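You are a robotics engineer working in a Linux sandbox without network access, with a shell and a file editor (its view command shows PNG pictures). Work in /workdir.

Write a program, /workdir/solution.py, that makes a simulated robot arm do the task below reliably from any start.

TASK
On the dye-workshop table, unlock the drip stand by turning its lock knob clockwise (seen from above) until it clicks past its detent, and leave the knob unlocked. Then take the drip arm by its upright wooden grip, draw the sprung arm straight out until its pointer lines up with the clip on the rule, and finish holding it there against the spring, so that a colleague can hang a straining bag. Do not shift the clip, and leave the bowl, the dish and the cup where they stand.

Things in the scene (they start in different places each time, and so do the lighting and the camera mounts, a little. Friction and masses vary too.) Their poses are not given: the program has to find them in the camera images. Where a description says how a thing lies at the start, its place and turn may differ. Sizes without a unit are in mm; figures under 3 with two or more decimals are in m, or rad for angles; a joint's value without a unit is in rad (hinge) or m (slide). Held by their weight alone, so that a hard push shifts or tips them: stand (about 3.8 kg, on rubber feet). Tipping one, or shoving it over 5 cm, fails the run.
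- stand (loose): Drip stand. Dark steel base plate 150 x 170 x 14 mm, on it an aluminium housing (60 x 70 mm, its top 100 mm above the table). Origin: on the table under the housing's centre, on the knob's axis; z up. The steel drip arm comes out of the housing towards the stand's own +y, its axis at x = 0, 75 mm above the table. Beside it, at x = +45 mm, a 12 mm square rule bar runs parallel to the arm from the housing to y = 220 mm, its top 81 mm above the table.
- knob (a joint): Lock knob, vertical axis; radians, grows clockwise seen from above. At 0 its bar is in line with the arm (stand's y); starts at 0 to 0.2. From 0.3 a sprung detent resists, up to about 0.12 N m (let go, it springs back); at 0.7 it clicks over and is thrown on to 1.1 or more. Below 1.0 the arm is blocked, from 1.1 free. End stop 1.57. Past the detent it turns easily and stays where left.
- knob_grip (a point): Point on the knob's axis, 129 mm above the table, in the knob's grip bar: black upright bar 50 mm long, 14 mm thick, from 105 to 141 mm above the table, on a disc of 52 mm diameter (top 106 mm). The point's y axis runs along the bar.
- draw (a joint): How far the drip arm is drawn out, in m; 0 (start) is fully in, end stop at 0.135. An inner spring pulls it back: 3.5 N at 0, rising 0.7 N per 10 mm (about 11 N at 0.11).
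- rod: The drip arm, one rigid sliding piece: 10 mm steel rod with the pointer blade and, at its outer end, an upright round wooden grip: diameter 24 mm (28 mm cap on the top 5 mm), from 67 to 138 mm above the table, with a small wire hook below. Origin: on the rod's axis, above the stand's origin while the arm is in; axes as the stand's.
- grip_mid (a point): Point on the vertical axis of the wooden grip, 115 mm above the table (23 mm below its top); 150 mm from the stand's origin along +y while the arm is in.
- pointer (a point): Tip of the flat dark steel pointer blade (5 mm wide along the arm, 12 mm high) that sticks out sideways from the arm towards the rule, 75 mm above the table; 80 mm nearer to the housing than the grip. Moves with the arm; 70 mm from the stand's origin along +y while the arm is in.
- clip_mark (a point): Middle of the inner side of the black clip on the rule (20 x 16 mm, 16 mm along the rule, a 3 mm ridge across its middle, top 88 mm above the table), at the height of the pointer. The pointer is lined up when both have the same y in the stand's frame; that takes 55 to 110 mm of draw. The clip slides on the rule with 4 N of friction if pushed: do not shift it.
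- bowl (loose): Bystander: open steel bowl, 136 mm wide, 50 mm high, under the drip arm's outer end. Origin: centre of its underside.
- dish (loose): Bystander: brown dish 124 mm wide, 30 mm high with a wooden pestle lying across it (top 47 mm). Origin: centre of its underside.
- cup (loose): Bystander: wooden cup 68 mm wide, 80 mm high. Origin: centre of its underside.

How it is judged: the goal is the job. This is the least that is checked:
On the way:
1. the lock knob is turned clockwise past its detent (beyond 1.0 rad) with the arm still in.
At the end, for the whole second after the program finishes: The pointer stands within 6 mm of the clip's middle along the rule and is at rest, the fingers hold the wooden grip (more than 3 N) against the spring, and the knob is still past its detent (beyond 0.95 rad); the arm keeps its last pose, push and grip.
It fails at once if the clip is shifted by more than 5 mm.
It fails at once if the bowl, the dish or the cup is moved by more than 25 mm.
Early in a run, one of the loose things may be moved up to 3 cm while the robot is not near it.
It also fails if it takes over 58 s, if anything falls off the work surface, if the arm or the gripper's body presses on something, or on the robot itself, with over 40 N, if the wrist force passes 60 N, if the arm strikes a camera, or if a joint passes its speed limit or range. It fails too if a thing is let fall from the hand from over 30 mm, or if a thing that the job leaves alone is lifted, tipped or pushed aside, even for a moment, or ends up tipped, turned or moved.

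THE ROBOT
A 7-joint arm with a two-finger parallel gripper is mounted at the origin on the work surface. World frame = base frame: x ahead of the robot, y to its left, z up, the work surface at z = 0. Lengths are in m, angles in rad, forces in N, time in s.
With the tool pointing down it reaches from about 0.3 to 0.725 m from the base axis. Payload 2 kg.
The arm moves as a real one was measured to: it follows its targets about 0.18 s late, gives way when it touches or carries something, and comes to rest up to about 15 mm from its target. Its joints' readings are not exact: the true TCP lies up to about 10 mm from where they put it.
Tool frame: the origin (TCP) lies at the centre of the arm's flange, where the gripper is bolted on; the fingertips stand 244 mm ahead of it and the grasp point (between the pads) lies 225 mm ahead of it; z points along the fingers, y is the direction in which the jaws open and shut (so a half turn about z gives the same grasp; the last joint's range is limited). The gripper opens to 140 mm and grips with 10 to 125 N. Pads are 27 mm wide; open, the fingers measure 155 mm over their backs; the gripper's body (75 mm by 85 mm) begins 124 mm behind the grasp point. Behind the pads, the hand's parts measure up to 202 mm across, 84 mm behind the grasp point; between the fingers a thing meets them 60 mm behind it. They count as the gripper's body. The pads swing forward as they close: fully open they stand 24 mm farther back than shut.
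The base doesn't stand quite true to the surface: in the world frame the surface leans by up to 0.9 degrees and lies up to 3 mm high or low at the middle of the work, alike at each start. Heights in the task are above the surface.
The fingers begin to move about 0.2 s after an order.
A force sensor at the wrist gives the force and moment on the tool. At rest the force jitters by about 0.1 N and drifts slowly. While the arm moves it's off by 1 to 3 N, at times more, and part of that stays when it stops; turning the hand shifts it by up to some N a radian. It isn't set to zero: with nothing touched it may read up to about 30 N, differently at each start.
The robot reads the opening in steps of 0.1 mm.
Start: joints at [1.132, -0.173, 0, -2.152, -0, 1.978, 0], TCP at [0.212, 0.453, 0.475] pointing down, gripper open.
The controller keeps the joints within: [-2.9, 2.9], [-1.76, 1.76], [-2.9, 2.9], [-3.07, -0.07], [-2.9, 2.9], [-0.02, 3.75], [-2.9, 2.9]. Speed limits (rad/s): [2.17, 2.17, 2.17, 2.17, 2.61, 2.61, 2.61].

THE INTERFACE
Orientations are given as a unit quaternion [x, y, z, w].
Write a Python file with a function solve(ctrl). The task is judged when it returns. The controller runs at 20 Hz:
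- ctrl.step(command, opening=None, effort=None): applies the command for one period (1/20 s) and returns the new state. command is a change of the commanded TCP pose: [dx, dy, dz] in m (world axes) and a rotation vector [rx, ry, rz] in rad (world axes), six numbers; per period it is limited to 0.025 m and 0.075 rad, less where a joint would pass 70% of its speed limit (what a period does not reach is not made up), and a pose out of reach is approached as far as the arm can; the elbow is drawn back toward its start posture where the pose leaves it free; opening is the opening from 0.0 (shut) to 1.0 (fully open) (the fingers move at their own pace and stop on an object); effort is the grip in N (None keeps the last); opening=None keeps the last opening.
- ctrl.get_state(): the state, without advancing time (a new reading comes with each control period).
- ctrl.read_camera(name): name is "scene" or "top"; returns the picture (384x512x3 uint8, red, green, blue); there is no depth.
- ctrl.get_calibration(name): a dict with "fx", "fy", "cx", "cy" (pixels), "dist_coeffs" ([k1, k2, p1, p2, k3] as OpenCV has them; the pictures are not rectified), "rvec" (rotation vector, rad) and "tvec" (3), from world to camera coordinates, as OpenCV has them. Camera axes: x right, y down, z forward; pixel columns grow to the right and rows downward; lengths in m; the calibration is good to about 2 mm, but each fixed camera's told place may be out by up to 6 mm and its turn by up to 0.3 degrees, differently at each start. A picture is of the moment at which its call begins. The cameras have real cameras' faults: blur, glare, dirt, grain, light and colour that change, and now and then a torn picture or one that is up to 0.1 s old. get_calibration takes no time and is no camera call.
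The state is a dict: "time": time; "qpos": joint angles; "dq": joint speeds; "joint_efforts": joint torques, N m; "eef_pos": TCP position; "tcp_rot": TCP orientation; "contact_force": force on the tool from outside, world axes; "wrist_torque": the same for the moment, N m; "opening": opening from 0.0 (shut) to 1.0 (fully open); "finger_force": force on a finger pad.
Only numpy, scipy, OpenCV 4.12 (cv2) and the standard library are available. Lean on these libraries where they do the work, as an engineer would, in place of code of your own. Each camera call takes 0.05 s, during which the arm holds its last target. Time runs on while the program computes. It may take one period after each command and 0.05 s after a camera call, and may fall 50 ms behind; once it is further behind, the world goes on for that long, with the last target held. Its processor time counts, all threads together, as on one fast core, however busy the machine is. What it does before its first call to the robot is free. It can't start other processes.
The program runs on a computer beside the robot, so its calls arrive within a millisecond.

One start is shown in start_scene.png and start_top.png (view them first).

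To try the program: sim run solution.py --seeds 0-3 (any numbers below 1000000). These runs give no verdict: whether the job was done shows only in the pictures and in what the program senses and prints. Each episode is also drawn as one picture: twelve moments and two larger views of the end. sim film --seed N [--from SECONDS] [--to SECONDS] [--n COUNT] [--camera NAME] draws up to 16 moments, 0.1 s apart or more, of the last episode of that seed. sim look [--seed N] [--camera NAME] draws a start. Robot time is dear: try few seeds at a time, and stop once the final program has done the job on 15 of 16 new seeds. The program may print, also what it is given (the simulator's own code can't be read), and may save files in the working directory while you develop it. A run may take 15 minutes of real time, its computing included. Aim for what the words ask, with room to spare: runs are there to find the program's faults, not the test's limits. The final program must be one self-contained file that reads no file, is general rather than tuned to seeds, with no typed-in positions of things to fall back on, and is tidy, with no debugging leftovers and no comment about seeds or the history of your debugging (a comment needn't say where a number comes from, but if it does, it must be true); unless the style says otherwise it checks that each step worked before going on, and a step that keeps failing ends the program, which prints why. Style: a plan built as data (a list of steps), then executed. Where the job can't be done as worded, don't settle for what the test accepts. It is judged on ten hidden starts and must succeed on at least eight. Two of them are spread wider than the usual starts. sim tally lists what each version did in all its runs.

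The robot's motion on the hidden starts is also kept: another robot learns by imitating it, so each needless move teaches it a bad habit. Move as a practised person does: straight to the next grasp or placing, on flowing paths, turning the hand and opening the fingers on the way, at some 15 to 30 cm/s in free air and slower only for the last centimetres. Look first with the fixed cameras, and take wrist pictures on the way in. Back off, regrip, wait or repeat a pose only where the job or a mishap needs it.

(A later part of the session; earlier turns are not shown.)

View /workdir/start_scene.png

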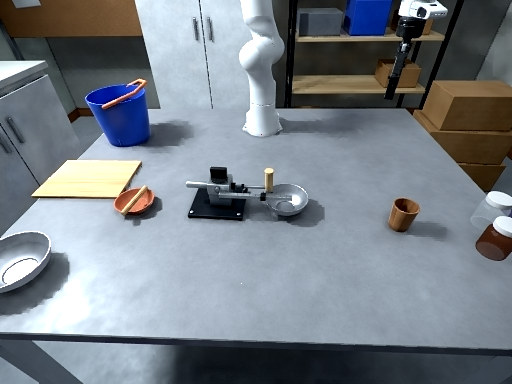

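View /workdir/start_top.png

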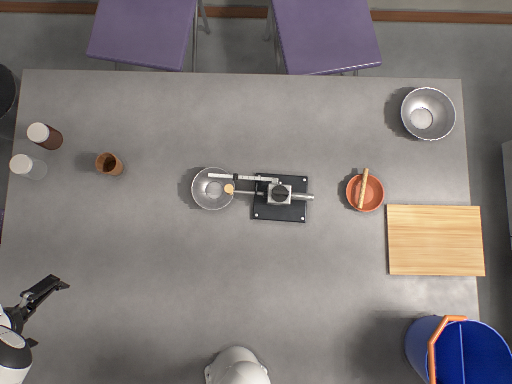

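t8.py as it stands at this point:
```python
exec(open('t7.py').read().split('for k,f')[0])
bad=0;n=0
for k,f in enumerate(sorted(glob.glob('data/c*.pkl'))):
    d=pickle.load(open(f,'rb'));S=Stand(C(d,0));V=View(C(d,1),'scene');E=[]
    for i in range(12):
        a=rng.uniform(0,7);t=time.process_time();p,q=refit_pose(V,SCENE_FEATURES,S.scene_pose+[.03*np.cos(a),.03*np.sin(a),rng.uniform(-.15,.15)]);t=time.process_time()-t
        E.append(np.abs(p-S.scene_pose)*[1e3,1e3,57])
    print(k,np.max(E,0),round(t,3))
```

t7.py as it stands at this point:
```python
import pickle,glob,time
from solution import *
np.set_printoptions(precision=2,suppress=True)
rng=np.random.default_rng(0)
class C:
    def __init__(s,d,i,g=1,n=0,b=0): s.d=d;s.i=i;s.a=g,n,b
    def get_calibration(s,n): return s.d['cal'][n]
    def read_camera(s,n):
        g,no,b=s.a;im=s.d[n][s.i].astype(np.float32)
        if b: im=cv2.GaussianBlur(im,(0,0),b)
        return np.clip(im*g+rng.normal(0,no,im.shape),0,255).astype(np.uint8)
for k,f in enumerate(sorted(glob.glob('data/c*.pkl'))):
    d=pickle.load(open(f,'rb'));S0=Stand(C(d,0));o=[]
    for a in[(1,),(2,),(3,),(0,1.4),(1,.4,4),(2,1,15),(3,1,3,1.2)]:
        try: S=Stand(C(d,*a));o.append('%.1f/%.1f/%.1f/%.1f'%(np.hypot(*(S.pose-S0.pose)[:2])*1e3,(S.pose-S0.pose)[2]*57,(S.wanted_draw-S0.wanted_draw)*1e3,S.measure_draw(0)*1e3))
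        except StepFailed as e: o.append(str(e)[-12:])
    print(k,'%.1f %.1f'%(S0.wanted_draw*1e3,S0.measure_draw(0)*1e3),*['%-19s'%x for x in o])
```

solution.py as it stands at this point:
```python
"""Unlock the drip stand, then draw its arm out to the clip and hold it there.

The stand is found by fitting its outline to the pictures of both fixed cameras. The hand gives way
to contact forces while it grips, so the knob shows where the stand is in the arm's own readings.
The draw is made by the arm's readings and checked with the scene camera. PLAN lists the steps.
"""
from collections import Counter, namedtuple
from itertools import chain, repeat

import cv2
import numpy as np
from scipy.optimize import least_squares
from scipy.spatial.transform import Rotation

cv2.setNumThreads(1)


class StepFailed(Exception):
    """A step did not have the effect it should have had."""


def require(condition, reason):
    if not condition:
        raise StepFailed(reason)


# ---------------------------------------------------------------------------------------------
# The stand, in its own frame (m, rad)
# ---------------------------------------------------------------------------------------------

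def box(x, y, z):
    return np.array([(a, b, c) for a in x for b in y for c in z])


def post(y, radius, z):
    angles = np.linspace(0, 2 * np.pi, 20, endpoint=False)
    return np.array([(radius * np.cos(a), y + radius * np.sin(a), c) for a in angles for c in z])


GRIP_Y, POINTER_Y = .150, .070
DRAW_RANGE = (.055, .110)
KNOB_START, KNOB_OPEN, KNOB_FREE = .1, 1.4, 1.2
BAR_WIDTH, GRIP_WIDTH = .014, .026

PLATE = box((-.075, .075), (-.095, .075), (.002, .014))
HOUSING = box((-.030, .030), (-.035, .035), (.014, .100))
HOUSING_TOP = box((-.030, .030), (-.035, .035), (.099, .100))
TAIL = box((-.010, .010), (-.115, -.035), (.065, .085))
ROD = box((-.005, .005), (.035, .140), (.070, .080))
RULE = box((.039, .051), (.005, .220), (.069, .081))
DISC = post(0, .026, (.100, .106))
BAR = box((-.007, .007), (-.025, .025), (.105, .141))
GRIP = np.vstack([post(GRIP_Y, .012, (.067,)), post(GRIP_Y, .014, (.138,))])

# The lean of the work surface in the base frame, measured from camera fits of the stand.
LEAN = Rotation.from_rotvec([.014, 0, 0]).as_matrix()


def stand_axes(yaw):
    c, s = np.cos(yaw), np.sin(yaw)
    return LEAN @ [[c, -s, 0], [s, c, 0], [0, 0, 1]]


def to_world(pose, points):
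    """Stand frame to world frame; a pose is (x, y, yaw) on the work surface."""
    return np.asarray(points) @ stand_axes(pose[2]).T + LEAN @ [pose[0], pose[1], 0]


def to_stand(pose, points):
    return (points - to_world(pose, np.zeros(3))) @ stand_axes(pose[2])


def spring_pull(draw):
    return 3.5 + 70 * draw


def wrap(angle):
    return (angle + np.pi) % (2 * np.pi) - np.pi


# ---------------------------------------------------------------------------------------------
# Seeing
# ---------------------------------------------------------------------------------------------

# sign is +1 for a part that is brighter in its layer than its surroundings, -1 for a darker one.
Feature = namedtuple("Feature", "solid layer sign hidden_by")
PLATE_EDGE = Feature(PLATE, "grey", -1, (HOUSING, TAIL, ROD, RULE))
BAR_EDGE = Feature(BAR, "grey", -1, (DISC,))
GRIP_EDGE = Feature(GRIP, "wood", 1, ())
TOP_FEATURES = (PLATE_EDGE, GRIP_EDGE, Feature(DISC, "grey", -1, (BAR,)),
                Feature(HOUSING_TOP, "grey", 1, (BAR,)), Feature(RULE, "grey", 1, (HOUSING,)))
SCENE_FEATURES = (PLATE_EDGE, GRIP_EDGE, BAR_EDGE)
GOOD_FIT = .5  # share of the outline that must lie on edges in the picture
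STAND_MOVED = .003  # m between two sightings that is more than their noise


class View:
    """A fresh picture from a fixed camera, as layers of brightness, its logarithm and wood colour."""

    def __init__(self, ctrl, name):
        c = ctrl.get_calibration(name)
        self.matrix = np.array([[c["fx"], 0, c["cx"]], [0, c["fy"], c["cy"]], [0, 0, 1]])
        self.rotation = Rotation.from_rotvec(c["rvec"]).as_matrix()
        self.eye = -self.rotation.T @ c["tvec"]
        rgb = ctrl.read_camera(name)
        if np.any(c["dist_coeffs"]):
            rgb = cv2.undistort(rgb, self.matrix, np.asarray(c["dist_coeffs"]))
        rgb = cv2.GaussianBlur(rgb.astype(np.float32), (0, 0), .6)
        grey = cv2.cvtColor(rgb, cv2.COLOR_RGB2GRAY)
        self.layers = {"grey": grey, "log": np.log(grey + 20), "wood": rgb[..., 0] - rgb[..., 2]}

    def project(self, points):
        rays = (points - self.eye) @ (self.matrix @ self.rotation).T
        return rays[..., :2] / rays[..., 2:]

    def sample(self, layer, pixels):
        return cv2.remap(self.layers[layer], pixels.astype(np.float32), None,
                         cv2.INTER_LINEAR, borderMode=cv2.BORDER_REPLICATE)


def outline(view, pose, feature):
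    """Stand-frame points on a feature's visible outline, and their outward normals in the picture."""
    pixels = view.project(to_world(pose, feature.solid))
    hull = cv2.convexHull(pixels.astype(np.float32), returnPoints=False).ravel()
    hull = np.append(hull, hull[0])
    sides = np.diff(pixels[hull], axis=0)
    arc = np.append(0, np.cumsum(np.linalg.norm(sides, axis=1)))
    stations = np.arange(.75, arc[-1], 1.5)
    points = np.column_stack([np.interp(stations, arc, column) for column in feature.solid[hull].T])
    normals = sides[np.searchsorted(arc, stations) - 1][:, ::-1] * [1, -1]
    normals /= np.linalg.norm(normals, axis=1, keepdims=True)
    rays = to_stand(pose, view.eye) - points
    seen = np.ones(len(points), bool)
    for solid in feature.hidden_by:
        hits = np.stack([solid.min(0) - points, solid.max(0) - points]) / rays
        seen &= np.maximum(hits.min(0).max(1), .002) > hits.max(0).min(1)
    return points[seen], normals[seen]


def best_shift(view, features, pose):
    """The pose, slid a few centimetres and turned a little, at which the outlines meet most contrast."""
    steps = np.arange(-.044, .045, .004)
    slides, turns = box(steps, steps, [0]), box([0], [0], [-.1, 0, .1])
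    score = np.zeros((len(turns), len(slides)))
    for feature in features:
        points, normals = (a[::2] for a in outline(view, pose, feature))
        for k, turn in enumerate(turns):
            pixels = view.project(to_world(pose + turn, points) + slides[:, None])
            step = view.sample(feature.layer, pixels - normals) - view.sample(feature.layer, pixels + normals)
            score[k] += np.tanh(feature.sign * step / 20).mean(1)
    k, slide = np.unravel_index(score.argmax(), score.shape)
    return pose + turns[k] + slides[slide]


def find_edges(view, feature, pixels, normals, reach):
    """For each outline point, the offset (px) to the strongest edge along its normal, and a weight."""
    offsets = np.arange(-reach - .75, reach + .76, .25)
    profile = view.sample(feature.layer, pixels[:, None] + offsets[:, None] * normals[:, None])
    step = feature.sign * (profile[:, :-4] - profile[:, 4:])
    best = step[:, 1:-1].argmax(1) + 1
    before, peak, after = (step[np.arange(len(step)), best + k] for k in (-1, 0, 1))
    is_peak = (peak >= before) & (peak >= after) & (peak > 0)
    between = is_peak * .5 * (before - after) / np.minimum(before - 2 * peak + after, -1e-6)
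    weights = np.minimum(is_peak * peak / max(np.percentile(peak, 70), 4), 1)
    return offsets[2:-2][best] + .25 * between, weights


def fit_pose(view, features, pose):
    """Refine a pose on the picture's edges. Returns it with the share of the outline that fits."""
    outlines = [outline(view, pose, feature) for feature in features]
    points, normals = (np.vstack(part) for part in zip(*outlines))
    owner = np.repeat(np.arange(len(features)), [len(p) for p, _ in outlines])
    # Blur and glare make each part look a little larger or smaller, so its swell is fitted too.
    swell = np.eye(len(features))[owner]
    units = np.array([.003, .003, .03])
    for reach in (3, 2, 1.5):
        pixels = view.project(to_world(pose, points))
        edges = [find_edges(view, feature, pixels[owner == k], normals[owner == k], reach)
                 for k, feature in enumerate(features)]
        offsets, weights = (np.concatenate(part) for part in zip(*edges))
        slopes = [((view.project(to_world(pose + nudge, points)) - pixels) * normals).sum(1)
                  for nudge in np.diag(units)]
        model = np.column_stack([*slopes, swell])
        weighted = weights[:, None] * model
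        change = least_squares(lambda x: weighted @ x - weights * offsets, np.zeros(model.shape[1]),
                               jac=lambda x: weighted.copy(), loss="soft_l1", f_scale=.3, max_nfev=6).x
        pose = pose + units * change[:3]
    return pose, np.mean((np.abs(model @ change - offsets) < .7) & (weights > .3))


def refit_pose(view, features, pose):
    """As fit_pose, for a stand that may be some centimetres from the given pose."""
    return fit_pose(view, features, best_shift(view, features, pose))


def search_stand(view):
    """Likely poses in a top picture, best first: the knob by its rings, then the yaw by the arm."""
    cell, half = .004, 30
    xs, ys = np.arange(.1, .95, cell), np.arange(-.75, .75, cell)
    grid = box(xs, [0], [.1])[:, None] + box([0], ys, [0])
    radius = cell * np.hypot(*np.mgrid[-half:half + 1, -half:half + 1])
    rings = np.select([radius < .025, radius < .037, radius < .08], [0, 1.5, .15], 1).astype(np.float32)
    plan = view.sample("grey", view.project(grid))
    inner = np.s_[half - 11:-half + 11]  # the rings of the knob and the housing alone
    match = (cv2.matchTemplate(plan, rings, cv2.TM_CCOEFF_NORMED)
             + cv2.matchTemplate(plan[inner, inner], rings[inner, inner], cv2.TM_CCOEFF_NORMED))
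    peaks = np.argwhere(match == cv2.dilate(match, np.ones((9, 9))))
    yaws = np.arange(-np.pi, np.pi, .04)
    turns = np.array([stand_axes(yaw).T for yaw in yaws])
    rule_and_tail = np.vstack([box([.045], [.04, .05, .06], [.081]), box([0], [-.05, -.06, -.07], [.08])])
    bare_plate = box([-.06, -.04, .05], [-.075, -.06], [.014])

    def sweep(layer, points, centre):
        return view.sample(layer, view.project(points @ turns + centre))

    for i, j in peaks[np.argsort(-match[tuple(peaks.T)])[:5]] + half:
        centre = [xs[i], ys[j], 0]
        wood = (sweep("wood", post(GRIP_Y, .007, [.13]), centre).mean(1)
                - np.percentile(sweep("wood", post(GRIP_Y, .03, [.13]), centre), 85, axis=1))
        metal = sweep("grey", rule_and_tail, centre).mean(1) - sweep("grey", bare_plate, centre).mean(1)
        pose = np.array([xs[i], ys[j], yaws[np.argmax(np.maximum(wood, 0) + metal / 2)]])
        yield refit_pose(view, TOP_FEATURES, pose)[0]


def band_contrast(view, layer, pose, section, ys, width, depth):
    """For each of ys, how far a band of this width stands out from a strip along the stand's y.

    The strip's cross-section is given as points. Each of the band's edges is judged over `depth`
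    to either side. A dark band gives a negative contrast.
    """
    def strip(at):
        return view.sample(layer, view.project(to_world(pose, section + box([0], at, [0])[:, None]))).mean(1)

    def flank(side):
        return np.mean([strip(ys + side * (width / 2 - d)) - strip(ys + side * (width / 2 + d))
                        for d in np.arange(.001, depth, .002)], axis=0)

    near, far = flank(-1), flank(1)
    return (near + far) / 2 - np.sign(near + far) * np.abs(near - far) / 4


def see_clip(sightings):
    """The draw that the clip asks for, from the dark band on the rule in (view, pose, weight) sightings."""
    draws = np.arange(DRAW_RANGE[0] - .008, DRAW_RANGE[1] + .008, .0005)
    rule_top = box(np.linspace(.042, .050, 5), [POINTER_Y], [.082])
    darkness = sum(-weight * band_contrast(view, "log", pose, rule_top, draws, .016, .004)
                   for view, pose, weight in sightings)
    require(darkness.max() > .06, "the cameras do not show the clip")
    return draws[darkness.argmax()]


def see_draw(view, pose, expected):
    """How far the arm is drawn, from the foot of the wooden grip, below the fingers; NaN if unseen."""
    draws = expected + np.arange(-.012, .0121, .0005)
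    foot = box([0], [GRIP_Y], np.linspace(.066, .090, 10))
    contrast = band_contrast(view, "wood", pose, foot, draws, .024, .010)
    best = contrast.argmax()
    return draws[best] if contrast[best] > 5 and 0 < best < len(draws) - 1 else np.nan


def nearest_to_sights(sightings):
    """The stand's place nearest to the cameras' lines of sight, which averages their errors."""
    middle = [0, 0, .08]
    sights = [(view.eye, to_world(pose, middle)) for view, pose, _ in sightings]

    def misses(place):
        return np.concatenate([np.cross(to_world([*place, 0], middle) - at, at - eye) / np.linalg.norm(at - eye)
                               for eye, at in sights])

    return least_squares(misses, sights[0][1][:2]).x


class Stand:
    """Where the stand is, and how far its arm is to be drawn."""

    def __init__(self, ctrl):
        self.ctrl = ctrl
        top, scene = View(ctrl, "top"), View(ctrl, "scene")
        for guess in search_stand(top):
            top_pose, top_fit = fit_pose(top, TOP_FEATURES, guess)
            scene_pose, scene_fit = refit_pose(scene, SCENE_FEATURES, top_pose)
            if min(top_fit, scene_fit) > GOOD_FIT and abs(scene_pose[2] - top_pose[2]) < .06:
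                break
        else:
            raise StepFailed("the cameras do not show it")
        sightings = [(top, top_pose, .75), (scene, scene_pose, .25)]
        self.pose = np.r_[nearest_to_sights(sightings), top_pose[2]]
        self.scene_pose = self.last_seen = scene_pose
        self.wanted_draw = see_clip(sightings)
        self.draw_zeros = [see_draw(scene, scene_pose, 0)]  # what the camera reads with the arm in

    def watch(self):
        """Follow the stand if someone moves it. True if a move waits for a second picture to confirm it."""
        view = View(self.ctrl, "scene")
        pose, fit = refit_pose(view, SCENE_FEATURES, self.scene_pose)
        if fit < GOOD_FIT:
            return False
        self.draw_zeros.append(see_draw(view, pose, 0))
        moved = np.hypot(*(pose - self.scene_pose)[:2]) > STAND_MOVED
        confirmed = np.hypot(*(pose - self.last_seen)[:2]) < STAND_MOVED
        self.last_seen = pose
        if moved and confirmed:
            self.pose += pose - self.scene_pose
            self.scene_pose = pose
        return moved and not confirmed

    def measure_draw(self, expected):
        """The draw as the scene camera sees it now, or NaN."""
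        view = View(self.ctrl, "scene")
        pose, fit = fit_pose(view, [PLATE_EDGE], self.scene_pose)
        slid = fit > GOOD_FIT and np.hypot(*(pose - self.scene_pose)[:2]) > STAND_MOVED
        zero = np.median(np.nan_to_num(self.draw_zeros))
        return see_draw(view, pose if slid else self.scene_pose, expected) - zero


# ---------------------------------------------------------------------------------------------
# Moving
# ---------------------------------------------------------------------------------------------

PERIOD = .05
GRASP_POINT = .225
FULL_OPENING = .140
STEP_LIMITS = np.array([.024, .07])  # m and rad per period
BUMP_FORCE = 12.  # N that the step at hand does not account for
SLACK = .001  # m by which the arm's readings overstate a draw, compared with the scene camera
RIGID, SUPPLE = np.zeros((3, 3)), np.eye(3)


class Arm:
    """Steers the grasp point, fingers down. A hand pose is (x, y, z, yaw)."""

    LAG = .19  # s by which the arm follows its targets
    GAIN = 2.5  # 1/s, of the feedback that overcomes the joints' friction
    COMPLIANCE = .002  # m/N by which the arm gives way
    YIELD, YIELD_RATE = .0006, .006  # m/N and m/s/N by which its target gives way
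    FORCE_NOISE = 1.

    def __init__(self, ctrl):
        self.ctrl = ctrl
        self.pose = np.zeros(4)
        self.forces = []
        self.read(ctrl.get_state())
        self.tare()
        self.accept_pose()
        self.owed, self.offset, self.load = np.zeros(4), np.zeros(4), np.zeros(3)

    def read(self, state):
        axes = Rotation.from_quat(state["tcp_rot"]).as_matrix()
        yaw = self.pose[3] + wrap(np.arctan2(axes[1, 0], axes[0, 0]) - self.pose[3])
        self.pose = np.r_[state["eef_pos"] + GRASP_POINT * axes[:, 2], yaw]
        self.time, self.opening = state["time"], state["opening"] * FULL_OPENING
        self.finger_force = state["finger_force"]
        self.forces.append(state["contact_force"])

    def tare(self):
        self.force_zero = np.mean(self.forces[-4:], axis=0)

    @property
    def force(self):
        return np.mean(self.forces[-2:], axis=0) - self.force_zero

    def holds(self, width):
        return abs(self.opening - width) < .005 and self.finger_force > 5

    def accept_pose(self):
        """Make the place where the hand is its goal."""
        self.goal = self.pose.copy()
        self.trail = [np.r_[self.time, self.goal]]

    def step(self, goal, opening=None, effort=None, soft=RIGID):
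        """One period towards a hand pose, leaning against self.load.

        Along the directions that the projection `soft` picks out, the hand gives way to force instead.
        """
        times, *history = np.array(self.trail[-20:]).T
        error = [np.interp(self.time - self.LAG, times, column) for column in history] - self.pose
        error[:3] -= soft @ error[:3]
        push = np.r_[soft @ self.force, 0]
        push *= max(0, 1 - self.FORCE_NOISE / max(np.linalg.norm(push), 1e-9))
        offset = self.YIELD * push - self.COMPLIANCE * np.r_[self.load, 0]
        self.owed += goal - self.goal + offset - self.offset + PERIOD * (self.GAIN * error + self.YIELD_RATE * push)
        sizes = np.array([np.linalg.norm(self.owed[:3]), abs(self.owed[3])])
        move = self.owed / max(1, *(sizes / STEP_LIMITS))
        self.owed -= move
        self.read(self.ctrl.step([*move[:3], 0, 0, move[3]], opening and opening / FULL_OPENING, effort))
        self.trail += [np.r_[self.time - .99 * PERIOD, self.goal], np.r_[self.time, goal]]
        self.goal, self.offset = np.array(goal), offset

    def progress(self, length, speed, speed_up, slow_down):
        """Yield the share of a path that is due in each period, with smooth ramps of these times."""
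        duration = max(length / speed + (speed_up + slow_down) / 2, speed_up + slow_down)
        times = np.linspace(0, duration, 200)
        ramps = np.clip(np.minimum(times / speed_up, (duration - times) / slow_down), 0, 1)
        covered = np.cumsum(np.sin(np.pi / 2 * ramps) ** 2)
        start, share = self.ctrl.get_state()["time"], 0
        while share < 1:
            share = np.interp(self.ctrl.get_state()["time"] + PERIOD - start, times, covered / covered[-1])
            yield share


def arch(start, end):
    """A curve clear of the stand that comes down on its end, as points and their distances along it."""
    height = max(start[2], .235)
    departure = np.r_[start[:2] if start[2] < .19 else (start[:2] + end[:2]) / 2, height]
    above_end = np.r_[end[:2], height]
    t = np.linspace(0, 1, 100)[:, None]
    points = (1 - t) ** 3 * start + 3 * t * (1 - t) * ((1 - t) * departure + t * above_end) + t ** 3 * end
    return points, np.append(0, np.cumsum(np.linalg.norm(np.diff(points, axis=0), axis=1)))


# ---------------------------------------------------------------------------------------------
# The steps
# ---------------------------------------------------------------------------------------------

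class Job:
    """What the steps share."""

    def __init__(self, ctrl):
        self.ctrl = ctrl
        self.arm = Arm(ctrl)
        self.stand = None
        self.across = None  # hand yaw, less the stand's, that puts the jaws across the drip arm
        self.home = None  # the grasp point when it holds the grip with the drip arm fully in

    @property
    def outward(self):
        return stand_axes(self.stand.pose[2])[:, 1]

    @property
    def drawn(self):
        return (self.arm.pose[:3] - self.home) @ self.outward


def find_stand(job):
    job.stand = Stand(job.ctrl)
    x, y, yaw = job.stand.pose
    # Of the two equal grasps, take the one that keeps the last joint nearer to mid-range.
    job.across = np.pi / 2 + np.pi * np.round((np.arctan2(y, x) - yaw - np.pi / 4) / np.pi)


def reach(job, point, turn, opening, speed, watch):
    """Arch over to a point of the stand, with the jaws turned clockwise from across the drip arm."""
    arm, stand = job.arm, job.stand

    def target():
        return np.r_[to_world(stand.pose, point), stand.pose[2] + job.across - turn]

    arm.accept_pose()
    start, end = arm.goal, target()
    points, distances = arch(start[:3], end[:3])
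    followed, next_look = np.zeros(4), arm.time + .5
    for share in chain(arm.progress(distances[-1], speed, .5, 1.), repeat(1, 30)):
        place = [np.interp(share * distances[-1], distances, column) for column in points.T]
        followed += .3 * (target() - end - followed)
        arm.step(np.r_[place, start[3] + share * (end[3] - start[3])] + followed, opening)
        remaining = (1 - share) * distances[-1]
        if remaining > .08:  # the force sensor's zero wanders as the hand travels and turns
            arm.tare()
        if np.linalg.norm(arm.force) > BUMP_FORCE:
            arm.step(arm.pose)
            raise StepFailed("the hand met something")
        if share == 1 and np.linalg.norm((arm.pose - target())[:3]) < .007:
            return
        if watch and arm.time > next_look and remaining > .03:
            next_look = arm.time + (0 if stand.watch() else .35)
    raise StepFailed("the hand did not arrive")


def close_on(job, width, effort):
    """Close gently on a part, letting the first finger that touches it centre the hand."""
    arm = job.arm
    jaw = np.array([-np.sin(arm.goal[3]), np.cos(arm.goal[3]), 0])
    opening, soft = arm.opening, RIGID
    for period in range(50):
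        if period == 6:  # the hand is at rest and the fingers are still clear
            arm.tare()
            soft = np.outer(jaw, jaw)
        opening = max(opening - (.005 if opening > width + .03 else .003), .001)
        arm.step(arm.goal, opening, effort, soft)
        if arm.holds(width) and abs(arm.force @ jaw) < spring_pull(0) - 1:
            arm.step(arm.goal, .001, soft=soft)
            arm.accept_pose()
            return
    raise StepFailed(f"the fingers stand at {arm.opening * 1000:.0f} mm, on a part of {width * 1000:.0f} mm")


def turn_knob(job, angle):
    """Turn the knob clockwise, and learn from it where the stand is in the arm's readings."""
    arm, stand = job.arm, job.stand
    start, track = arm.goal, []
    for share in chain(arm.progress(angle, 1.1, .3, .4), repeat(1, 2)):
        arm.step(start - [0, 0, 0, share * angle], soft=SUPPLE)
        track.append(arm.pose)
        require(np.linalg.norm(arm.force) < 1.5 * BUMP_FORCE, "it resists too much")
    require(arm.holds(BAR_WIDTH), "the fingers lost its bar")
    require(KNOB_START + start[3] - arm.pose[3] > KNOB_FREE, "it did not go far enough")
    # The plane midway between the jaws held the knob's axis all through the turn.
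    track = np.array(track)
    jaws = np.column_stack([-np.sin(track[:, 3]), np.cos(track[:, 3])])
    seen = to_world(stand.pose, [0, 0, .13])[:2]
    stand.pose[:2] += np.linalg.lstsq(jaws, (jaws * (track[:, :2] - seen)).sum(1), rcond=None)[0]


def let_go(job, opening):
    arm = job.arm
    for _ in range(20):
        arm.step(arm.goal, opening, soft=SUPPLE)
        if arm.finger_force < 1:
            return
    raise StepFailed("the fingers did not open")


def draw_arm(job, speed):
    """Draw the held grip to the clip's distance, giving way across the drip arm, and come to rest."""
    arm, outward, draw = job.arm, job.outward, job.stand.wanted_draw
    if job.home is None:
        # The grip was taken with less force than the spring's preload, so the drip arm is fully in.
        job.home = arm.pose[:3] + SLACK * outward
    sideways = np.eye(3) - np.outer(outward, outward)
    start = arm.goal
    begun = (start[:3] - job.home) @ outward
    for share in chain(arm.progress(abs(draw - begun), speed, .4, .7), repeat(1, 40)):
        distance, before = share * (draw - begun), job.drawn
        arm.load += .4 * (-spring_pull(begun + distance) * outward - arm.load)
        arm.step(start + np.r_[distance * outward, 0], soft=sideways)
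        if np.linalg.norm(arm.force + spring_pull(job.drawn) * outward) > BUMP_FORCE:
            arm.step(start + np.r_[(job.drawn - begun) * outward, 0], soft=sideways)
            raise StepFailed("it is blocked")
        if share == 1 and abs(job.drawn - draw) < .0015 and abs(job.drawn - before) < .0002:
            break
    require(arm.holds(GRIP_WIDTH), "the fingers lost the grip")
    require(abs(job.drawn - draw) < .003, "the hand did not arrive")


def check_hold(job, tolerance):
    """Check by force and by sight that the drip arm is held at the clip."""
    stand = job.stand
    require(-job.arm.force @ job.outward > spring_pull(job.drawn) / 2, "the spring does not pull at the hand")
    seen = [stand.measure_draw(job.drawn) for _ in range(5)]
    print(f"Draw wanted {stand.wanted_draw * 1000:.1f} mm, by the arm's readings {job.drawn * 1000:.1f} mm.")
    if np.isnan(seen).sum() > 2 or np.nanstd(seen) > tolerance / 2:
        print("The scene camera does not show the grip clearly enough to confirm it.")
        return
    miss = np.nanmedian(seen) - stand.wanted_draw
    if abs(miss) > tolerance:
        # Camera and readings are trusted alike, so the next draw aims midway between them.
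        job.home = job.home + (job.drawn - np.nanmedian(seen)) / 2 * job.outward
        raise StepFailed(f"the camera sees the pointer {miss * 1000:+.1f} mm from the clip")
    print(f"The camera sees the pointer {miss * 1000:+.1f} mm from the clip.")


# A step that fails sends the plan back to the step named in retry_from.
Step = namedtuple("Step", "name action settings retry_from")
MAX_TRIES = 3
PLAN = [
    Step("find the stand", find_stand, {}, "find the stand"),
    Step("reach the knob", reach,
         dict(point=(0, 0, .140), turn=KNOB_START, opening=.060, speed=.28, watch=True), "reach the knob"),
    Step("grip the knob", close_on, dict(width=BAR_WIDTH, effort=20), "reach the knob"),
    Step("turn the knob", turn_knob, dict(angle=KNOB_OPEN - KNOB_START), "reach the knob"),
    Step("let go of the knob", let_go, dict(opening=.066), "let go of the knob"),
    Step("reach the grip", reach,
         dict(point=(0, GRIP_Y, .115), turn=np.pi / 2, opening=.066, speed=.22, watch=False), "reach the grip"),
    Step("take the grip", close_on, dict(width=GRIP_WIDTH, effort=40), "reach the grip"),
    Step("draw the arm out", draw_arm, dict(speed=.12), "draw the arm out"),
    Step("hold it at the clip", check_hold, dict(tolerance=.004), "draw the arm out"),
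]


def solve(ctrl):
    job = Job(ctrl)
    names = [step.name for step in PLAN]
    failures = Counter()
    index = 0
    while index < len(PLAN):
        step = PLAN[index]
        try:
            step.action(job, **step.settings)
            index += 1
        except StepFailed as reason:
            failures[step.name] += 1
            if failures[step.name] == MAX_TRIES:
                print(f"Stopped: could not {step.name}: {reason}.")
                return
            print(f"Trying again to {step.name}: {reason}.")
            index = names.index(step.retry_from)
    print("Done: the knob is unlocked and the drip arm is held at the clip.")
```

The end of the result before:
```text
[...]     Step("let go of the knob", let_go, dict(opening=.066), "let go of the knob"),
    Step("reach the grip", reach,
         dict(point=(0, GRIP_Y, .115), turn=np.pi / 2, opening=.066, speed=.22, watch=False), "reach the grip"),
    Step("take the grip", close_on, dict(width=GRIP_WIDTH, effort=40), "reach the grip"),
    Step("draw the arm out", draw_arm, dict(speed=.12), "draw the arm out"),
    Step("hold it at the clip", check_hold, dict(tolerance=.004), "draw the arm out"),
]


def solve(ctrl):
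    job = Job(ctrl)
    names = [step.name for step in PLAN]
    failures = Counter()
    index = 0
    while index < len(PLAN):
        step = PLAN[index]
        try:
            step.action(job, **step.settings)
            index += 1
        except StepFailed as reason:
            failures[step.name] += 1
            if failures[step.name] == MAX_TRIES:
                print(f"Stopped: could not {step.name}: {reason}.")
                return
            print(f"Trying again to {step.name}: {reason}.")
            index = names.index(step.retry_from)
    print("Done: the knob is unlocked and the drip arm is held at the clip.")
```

```bash
cd /workdir; python3 - <<'E'
s=open('solution.py').read()
def rep(a,b):
    global s
    assert a in s,a
    s=s.replace(a,b)
rep("[-.1, 0, .1])","np.linspace(-.1, .1, 5))")
rep("    return fit_pose(view, features, best_shift(view, features, pose))","    rough, _ = fit_pose(view, features, best_shift(view, features, pose))\n    return fit_pose(view, features, rough)")
rep('''            top_pose, top_fit = fit_pose(top, TOP_FEATURES, guess)
''','''            top_pose, top_fit = refit_pose(top, TOP_FEATURES, guess)
''')
rep('''        pose = np.array([xs[i], ys[j], yaws[np.argmax(np.maximum(wood, 0) + metal / 2)]])
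        yield refit_pose(view, TOP_FEATURES, pose)[0]
''','''        yield np.array([xs[i], ys[j], yaws[np.argmax(np.maximum(wood, 0) + metal / 2)]])
''')
rep("KNOB_START, KNOB_OPEN, KNOB_FREE = .1, 1.4, 1.2\nBAR_WIDTH, GRIP_WIDTH = .014, .026\n","""KNOB_START = .1  # middle of the range in which the knob starts
KNOB_FREE, KNOB_OPEN = 1.2, 1.4  # the least turn that is accepted, and the one aimed at
BAR_WIDTH, GRIP_WIDTH = .014, .026  # the grip's lies between its shaft's and its cap's
""")
open('solution.py','w').write(s)
E
sed -i 's/range(12)/range(30)/' t8.py; OMP_NUM_THREADS=1 python3 t8.py;  python3 t7.py | grep -c show
```

```text
0 [0.08 0.12 0.07] 0.029
1 [0.1  0.09 0.07] 0.028
2 [0.32 0.22 0.36] 0.03
3 [0.41 0.07 0.24] 0.029
4 [0.29 0.09 0.5 ] 0.031
5 [0.19 0.07 0.09] 0.032
6 [0.28 0.05 0.16] 0.03
7 [0.14 0.12 0.1 ] 0.03
8 [0.13 0.1  0.15] 0.029
9 [0.09 0.08 0.13] 0.031
10 [0.08 0.07 0.13] 0.03
11 [0.55 0.16 0.24] 0.031
12 [0.42 0.33 0.16] 0.029
13 [0.19 0.24 0.15] 0.03
14 [0.21 0.19 0.22] 0.033
15 [0.19 0.06 0.09] 0.03
0
```

```bash
cd /workdir; sim run solution.py --seeds 100-115; sim tally
```

```text
seed 100: ran (11.75 s)
  peaks (forces smoothed over 0.04 s; joint_speed as a share of its limit): {'wrist_N': 9.57, 'joint_speed': 0.45}
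  printed:
    Draw wanted 84.0 mm, by the arm's readings 83.5 mm.
    The camera sees the pointer +1.0 mm from the clip.
    Done: the knob is unlocked and the drip arm is held at the clip.
seed 101: ran (12.5 s)
  peaks (forces smoothed over 0.04 s; joint_speed as a share of its limit): {'wrist_N': 9.64, 'joint_speed': 0.44}
  printed:
    Draw wanted 85.5 mm, by the arm's readings 85.6 mm.
    The camera sees the pointer +0.1 mm from the clip.
    Done: the knob is unlocked and the drip arm is held at the clip.
seed 102: ran (11.9 s)
  peaks (forces smoothed over 0.04 s; joint_speed as a share of its limit): {'wrist_N': 11.2, 'joint_speed': 0.45}
  printed:
    Draw wanted 109.0 mm, by the arm's readings 107.6 mm.
    The camera sees the pointer -1.9 mm from the clip.
    Done: the knob is unlocked and the drip arm is held at the clip.
seed 103: ran (12.55 s)
  peaks (forces smoothed over 0.04 s; joint_speed as a share of its limit): {'wrist_N': 7.71, 'joint_speed': 0.44}
  printed:
    Draw wanted 60.5 mm, by the arm's readings 59.4 mm.
    The camera sees the pointer -0.1 mm from the clip.
    Done: the knob is unlocked and the drip arm is held at the clip.
seed 104: ran (12.1 s)
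  peaks (forces smoothed over 0.04 s; joint_speed as a share of its limit): {'wrist_N': 9.29, 'joint_speed': 0.44}
  printed:
    Draw wanted 81.5 mm, by the arm's readings 80.0 mm.
    The camera sees the pointer -1.5 mm from the clip.
    Done: the knob is unlocked and the drip arm is held at the clip.
seed 105: ran (12.4 s)
  peaks (forces smoothed over 0.04 s; joint_speed as a share of its limit): {'wrist_N': 9.43, 'joint_speed': 0.44}
  printed:
    Draw wanted 83.0 mm, by the arm's readings 82.7 mm.
    The camera sees the pointer +1.2 mm from the clip.
    Done: the knob is unlocked and the drip arm is held at the clip.
seed 106: ran (11.4 s)
  peaks (forces smoothed over 0.04 s; joint_speed as a share of its limit): {'wrist_N': 8.62, 'joint_speed': 0.45}
  printed:
    Draw wanted 72.0 mm, by the arm's readings 71.4 mm.
    The camera sees the pointer -0.6 mm from the clip.
    Done: the knob is unlocked and the drip arm is held at the clip.
seed 107: ran (13.15 s)
  peaks (forces smoothed over 0.04 s; joint_speed as a share of its limit): {'wrist_N': 11.16, 'joint_speed': 0.44}
  printed:
    Draw wanted 108.0 mm, by the arm's readings 107.8 mm.
    The camera sees the pointer -1.7 mm from the clip.
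    Done: the knob is unlocked and the drip arm is held at the clip.
seed 108: ran (11.3 s)
  peaks (forces smoothed over 0.04 s; joint_speed as a share of its limit): {'wrist_N': 8.17, 'joint_speed': 0.45}
  printed:
    Draw wanted 65.0 mm, by the arm's readings 64.3 mm.
    The camera sees the pointer -0.7 mm from the clip.
    Done: the knob is unlocked and the drip arm is held at the clip.
seed 109: ran (12.45 s)
  peaks (forces smoothed over 0.04 s; joint_speed as a share of its limit): {'wrist_N': 10.52, 'joint_speed': 0.44}
  printed:
    Draw wanted 99.0 mm, by the arm's readings 98.6 mm.
    The camera sees the pointer -1.9 mm from the clip.
    Done: the knob is unlocked and the drip arm is held at the clip.
seed 110: ran (12.4 s)
  peaks (forces smoothed over 0.04 s; joint_speed as a share of its limit): {'wrist_N': 10.6, 'joint_speed': 0.45}
  printed:
    Draw wanted 100.0 mm, by the arm's readings 100.2 mm.
    The camera sees the pointer +0.2 mm from the clip.
    Done: the knob is unlocked and the drip arm is held at the clip.
seed 111: ran (12.85 s)
  peaks (forces smoothed over 0.04 s; joint_speed as a share of its limit): {'wrist_N': 11.15, 'joint_speed': 0.44}
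  printed:
    Draw wanted 106.5 mm, by the arm's readings 106.3 mm.
    The camera sees the pointer -1.2 mm from the clip.
    Done: the knob is unlocked and the drip arm is held at the clip.
seed 112: ran (11.35 s)
  peaks (forces smoothed over 0.04 s; joint_speed as a share of its limit): {'wrist_N': 7.52, 'joint_speed': 0.44}
  printed:
    Draw wanted 56.5 mm, by the arm's readings 55.1 mm.
    The camera sees the pointer -1.9 mm from the clip.
    Done: the knob is unlocked and the drip arm is held at the clip.
seed 113: ran (11.95 s)
  peaks (forces smoothed over 0.04 s; joint_speed as a share of its limit): {'wrist_N': 9.9, 'joint_speed': 0.44}
  printed:
    Draw wanted 90.0 mm, by the arm's readings 90.0 mm.
    The camera sees the pointer -0.5 mm from the clip.
    Done: the knob is unlocked and the drip arm is held at the clip.
seed 114: ran (12.75 s)
  peaks (forces smoothed over 0.04 s; joint_speed as a share of its limit): {'wrist_N': 11.55, 'joint_speed': 0.44}
  printed:
    Draw wanted 109.5 mm, by the arm's readings 110.0 mm.
    The camera sees the pointer +1.5 mm from the clip.
    Done: the knob is unlocked and the drip arm is held at the clip.
seed 115: ran (12.3 s)
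  peaks (forces smoothed over 0.04 s; joint_speed as a share of its limit): {'wrist_N': 11.15, 'joint_speed': 0.45}
  printed:
    Draw wanted 102.0 mm, by the arm's readings 103.0 mm.
    The camera sees the pointer +1.0 mm from the clip.
    Done: the knob is unlocked and the drip arm is held at the clip.
seed 100 drawn, picture: /workdir/pics/film_50_100.png
seed 101 drawn, picture: /workdir/pics/film_50_101.png
seed 102 drawn, picture: /workdir/pics/film_50_102.png
seed 103 drawn, picture: /workdir/pics/film_50_103.png
seed 104 drawn, picture: /workdir/pics/film_50_104.png
seed 105 drawn, picture: /workdir/pics/film_50_105.png
seed 106 drawn, picture: /workdir/pics/film_50_106.png
seed 107 drawn, picture: /workdir/pics/film_50_107.png
seed 108 drawn, picture: /workdir/pics/film_50_108.png
seed 109 drawn, picture: /workdir/pics/film_50_109.png
seed 110 drawn, picture: /workdir/pics/film_50_110.png
seed 111 drawn, picture: /workdir/pics/film_50_111.png
seed 112 drawn, picture: /workdir/pics/film_50_112.png
seed 113 drawn, picture: /workdir/pics/film_50_113.png
seed 114 drawn, picture: /workdir/pics/film_50_114.png
seed 115 drawn, picture: /workdir/pics/film_50_115.png
16 run
version 1, cap.py: 16 runs, on seeds 0-15; peak wrist force 0 N, highest fall 0 mm, largest shift of a thing to be left alone 0 mm
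version 2, probe.py: 2 runs, on seeds 0-1; peak wrist force 3 N, highest fall 0 mm, largest shift of a thing to be left alone 0 mm
version 3, dev.py: 1 runs, on seeds 0; peak wrist force 9 N, highest fall 0 mm, largest shift of a thing to be left alone 0 mm
version 4, dev.py: 4 runs, on seeds 1-4; peak wrist force 11 N, highest fall 0 mm, largest shift of a thing to be left alone 0 mm
version 5, dev.py: 8 runs, on seeds 5-12; peak wrist force 11 N, highest fall 0 mm, largest shift of a thing to be left alone 1 mm
version 6, dev.py: 1 runs, on seeds 13; peak wrist force 9 N, highest fall 0 mm, largest shift of a thing to be left alone 0 mm
version 7, dev.py: 1 runs, on seeds 14; peak wrist force 9 N, highest fall 0 mm, largest shift of a thing to be left alone 0 mm
version 8, dev.py: 1 runs, on seeds 15; peak wrist force 11 N, highest fall 0 mm, largest shift of a thing to be left alone 1 mm
version 9, solution.py as it stands: 16 runs, on seeds 100-115; peak wrist force 12 N, highest fall 0 mm, largest shift of a thing to be left alone 0 mm
```

```bash
cd /workdir; python3 - <<'E'
import cv2,numpy as np
T=[]
for s in range(100,116):
    im=cv2.imread(f'pics/film_50_{s}.png')[675:,600:][175:315,130:420]
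    t=cv2.resize(im,None,fx=2.2,fy=2.2,interpolation=cv2.INTER_CUBIC);cv2.putText(t,str(s),(4,18),0,.6,(0,255,255),2);T.append(t)
T+=[T[0]*0]*2
cv2.imwrite('z.png',np.vstack([np.hstack(T[i:i+3]) for i in range(0,18,3)]))
E
rm -rf __pycache__
```

View /workdir/z.png

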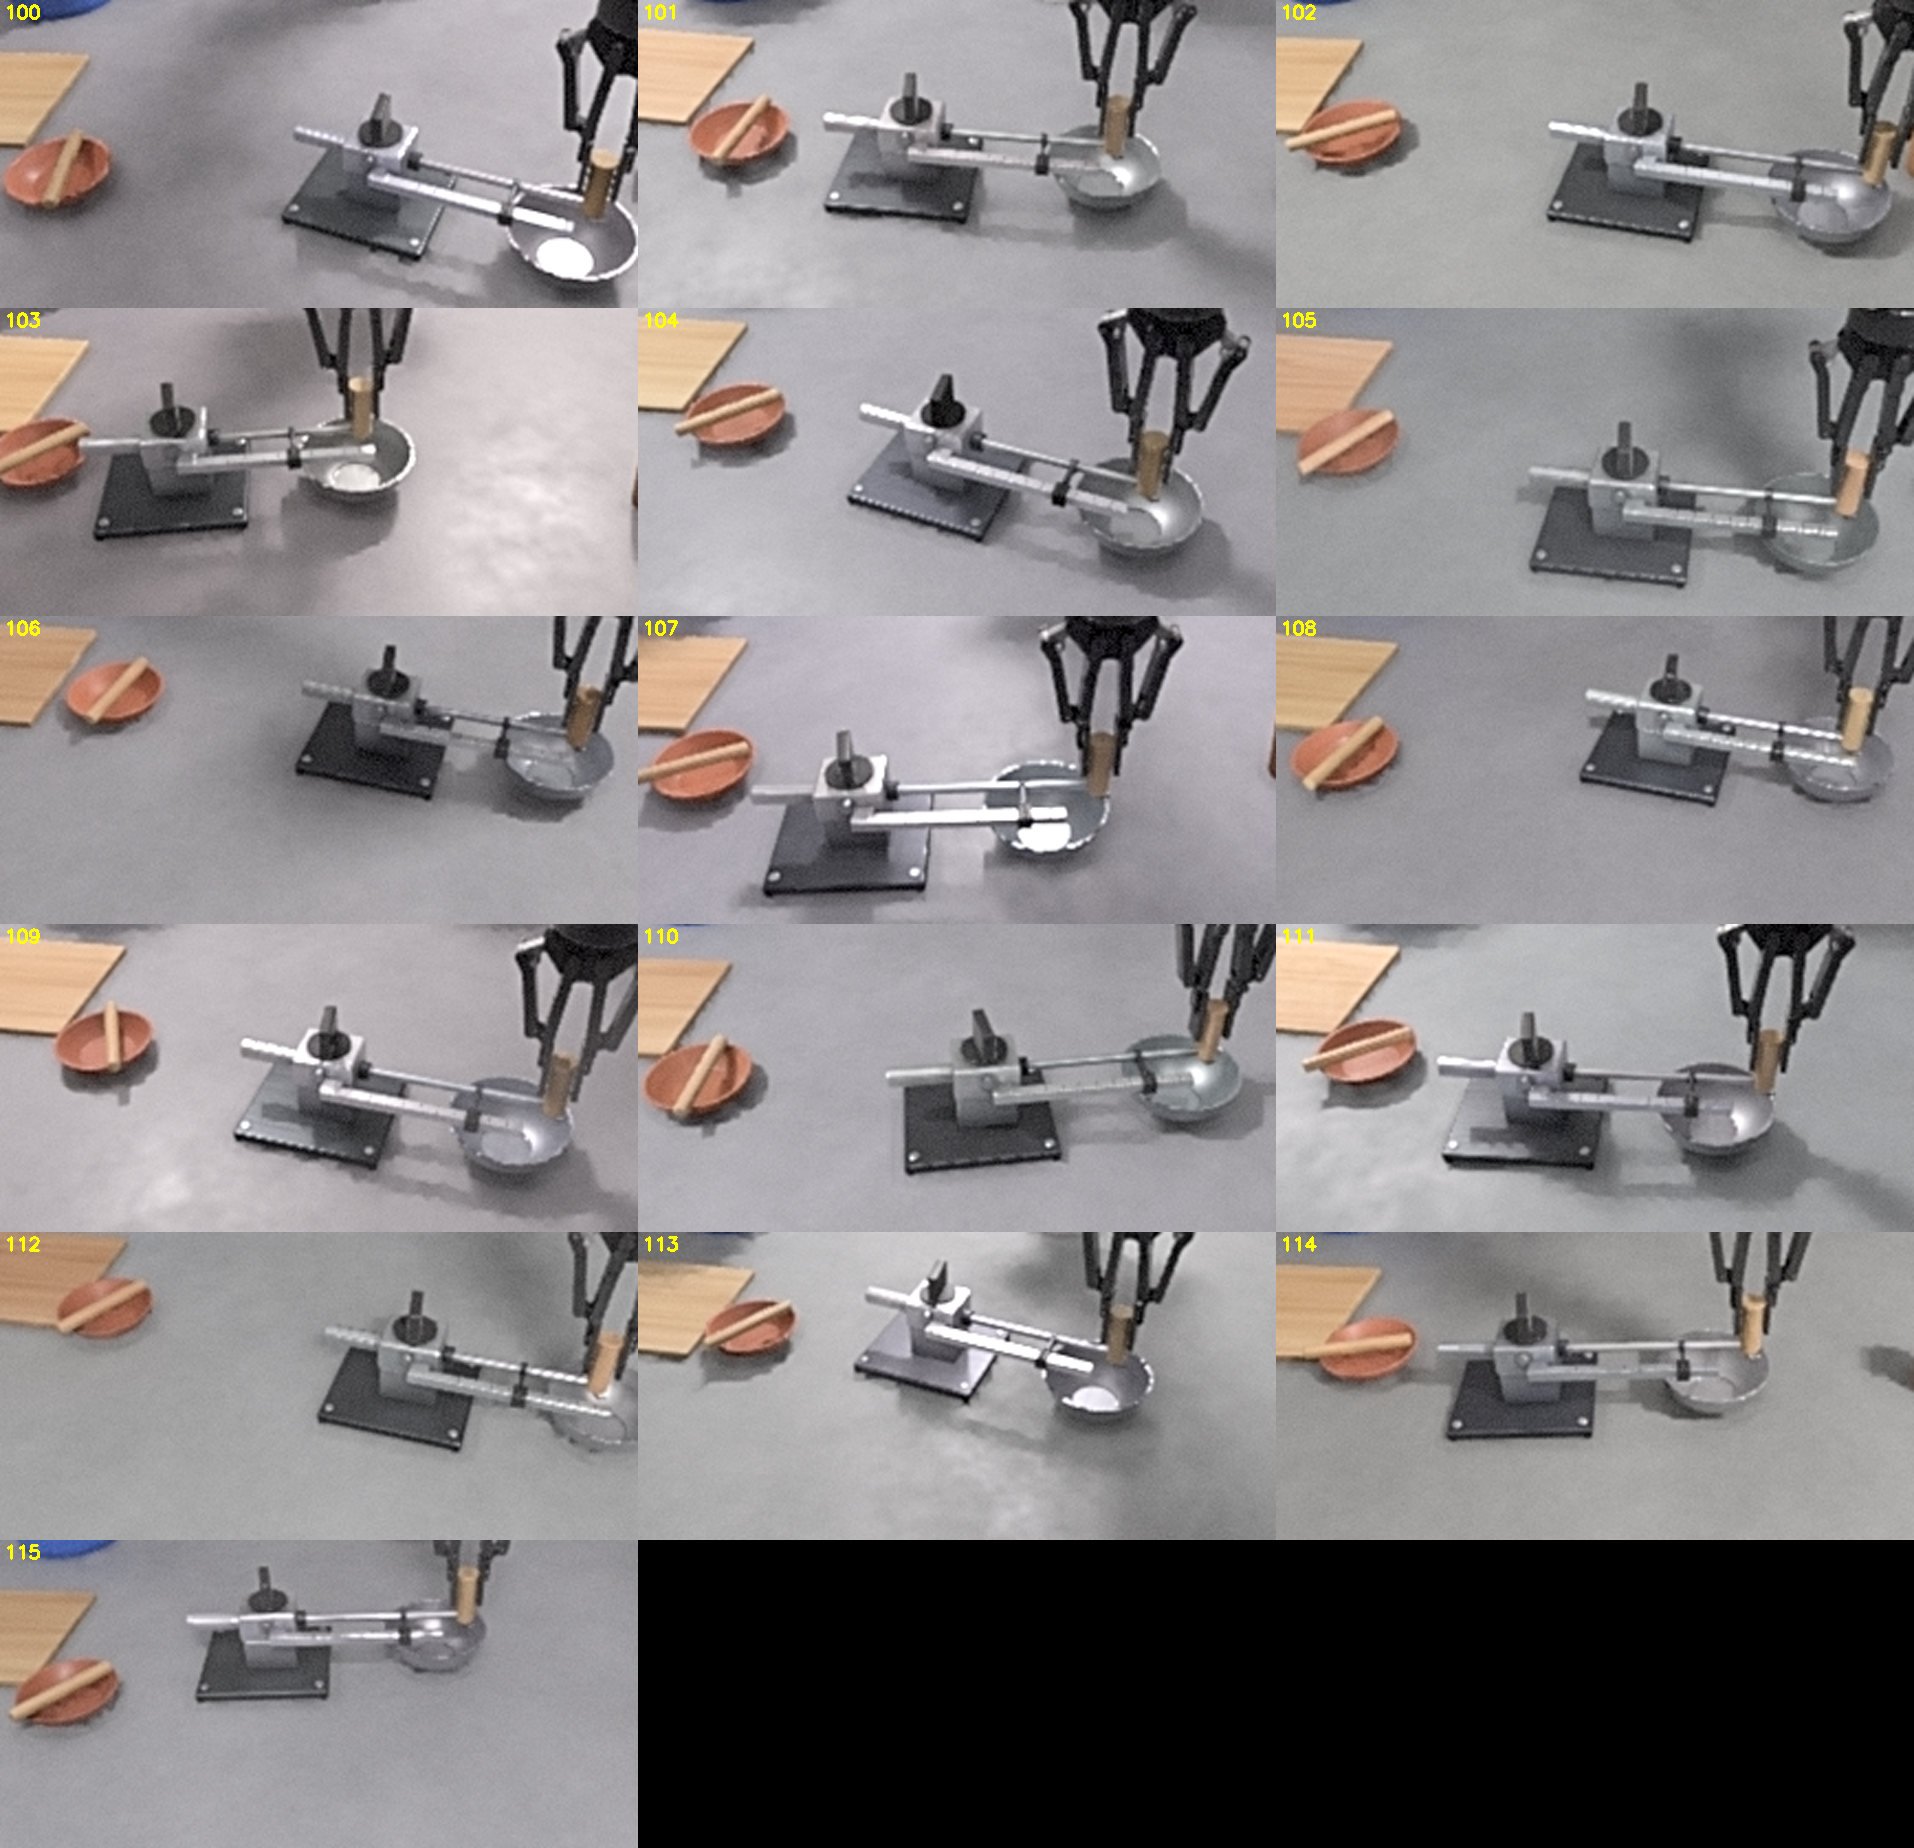

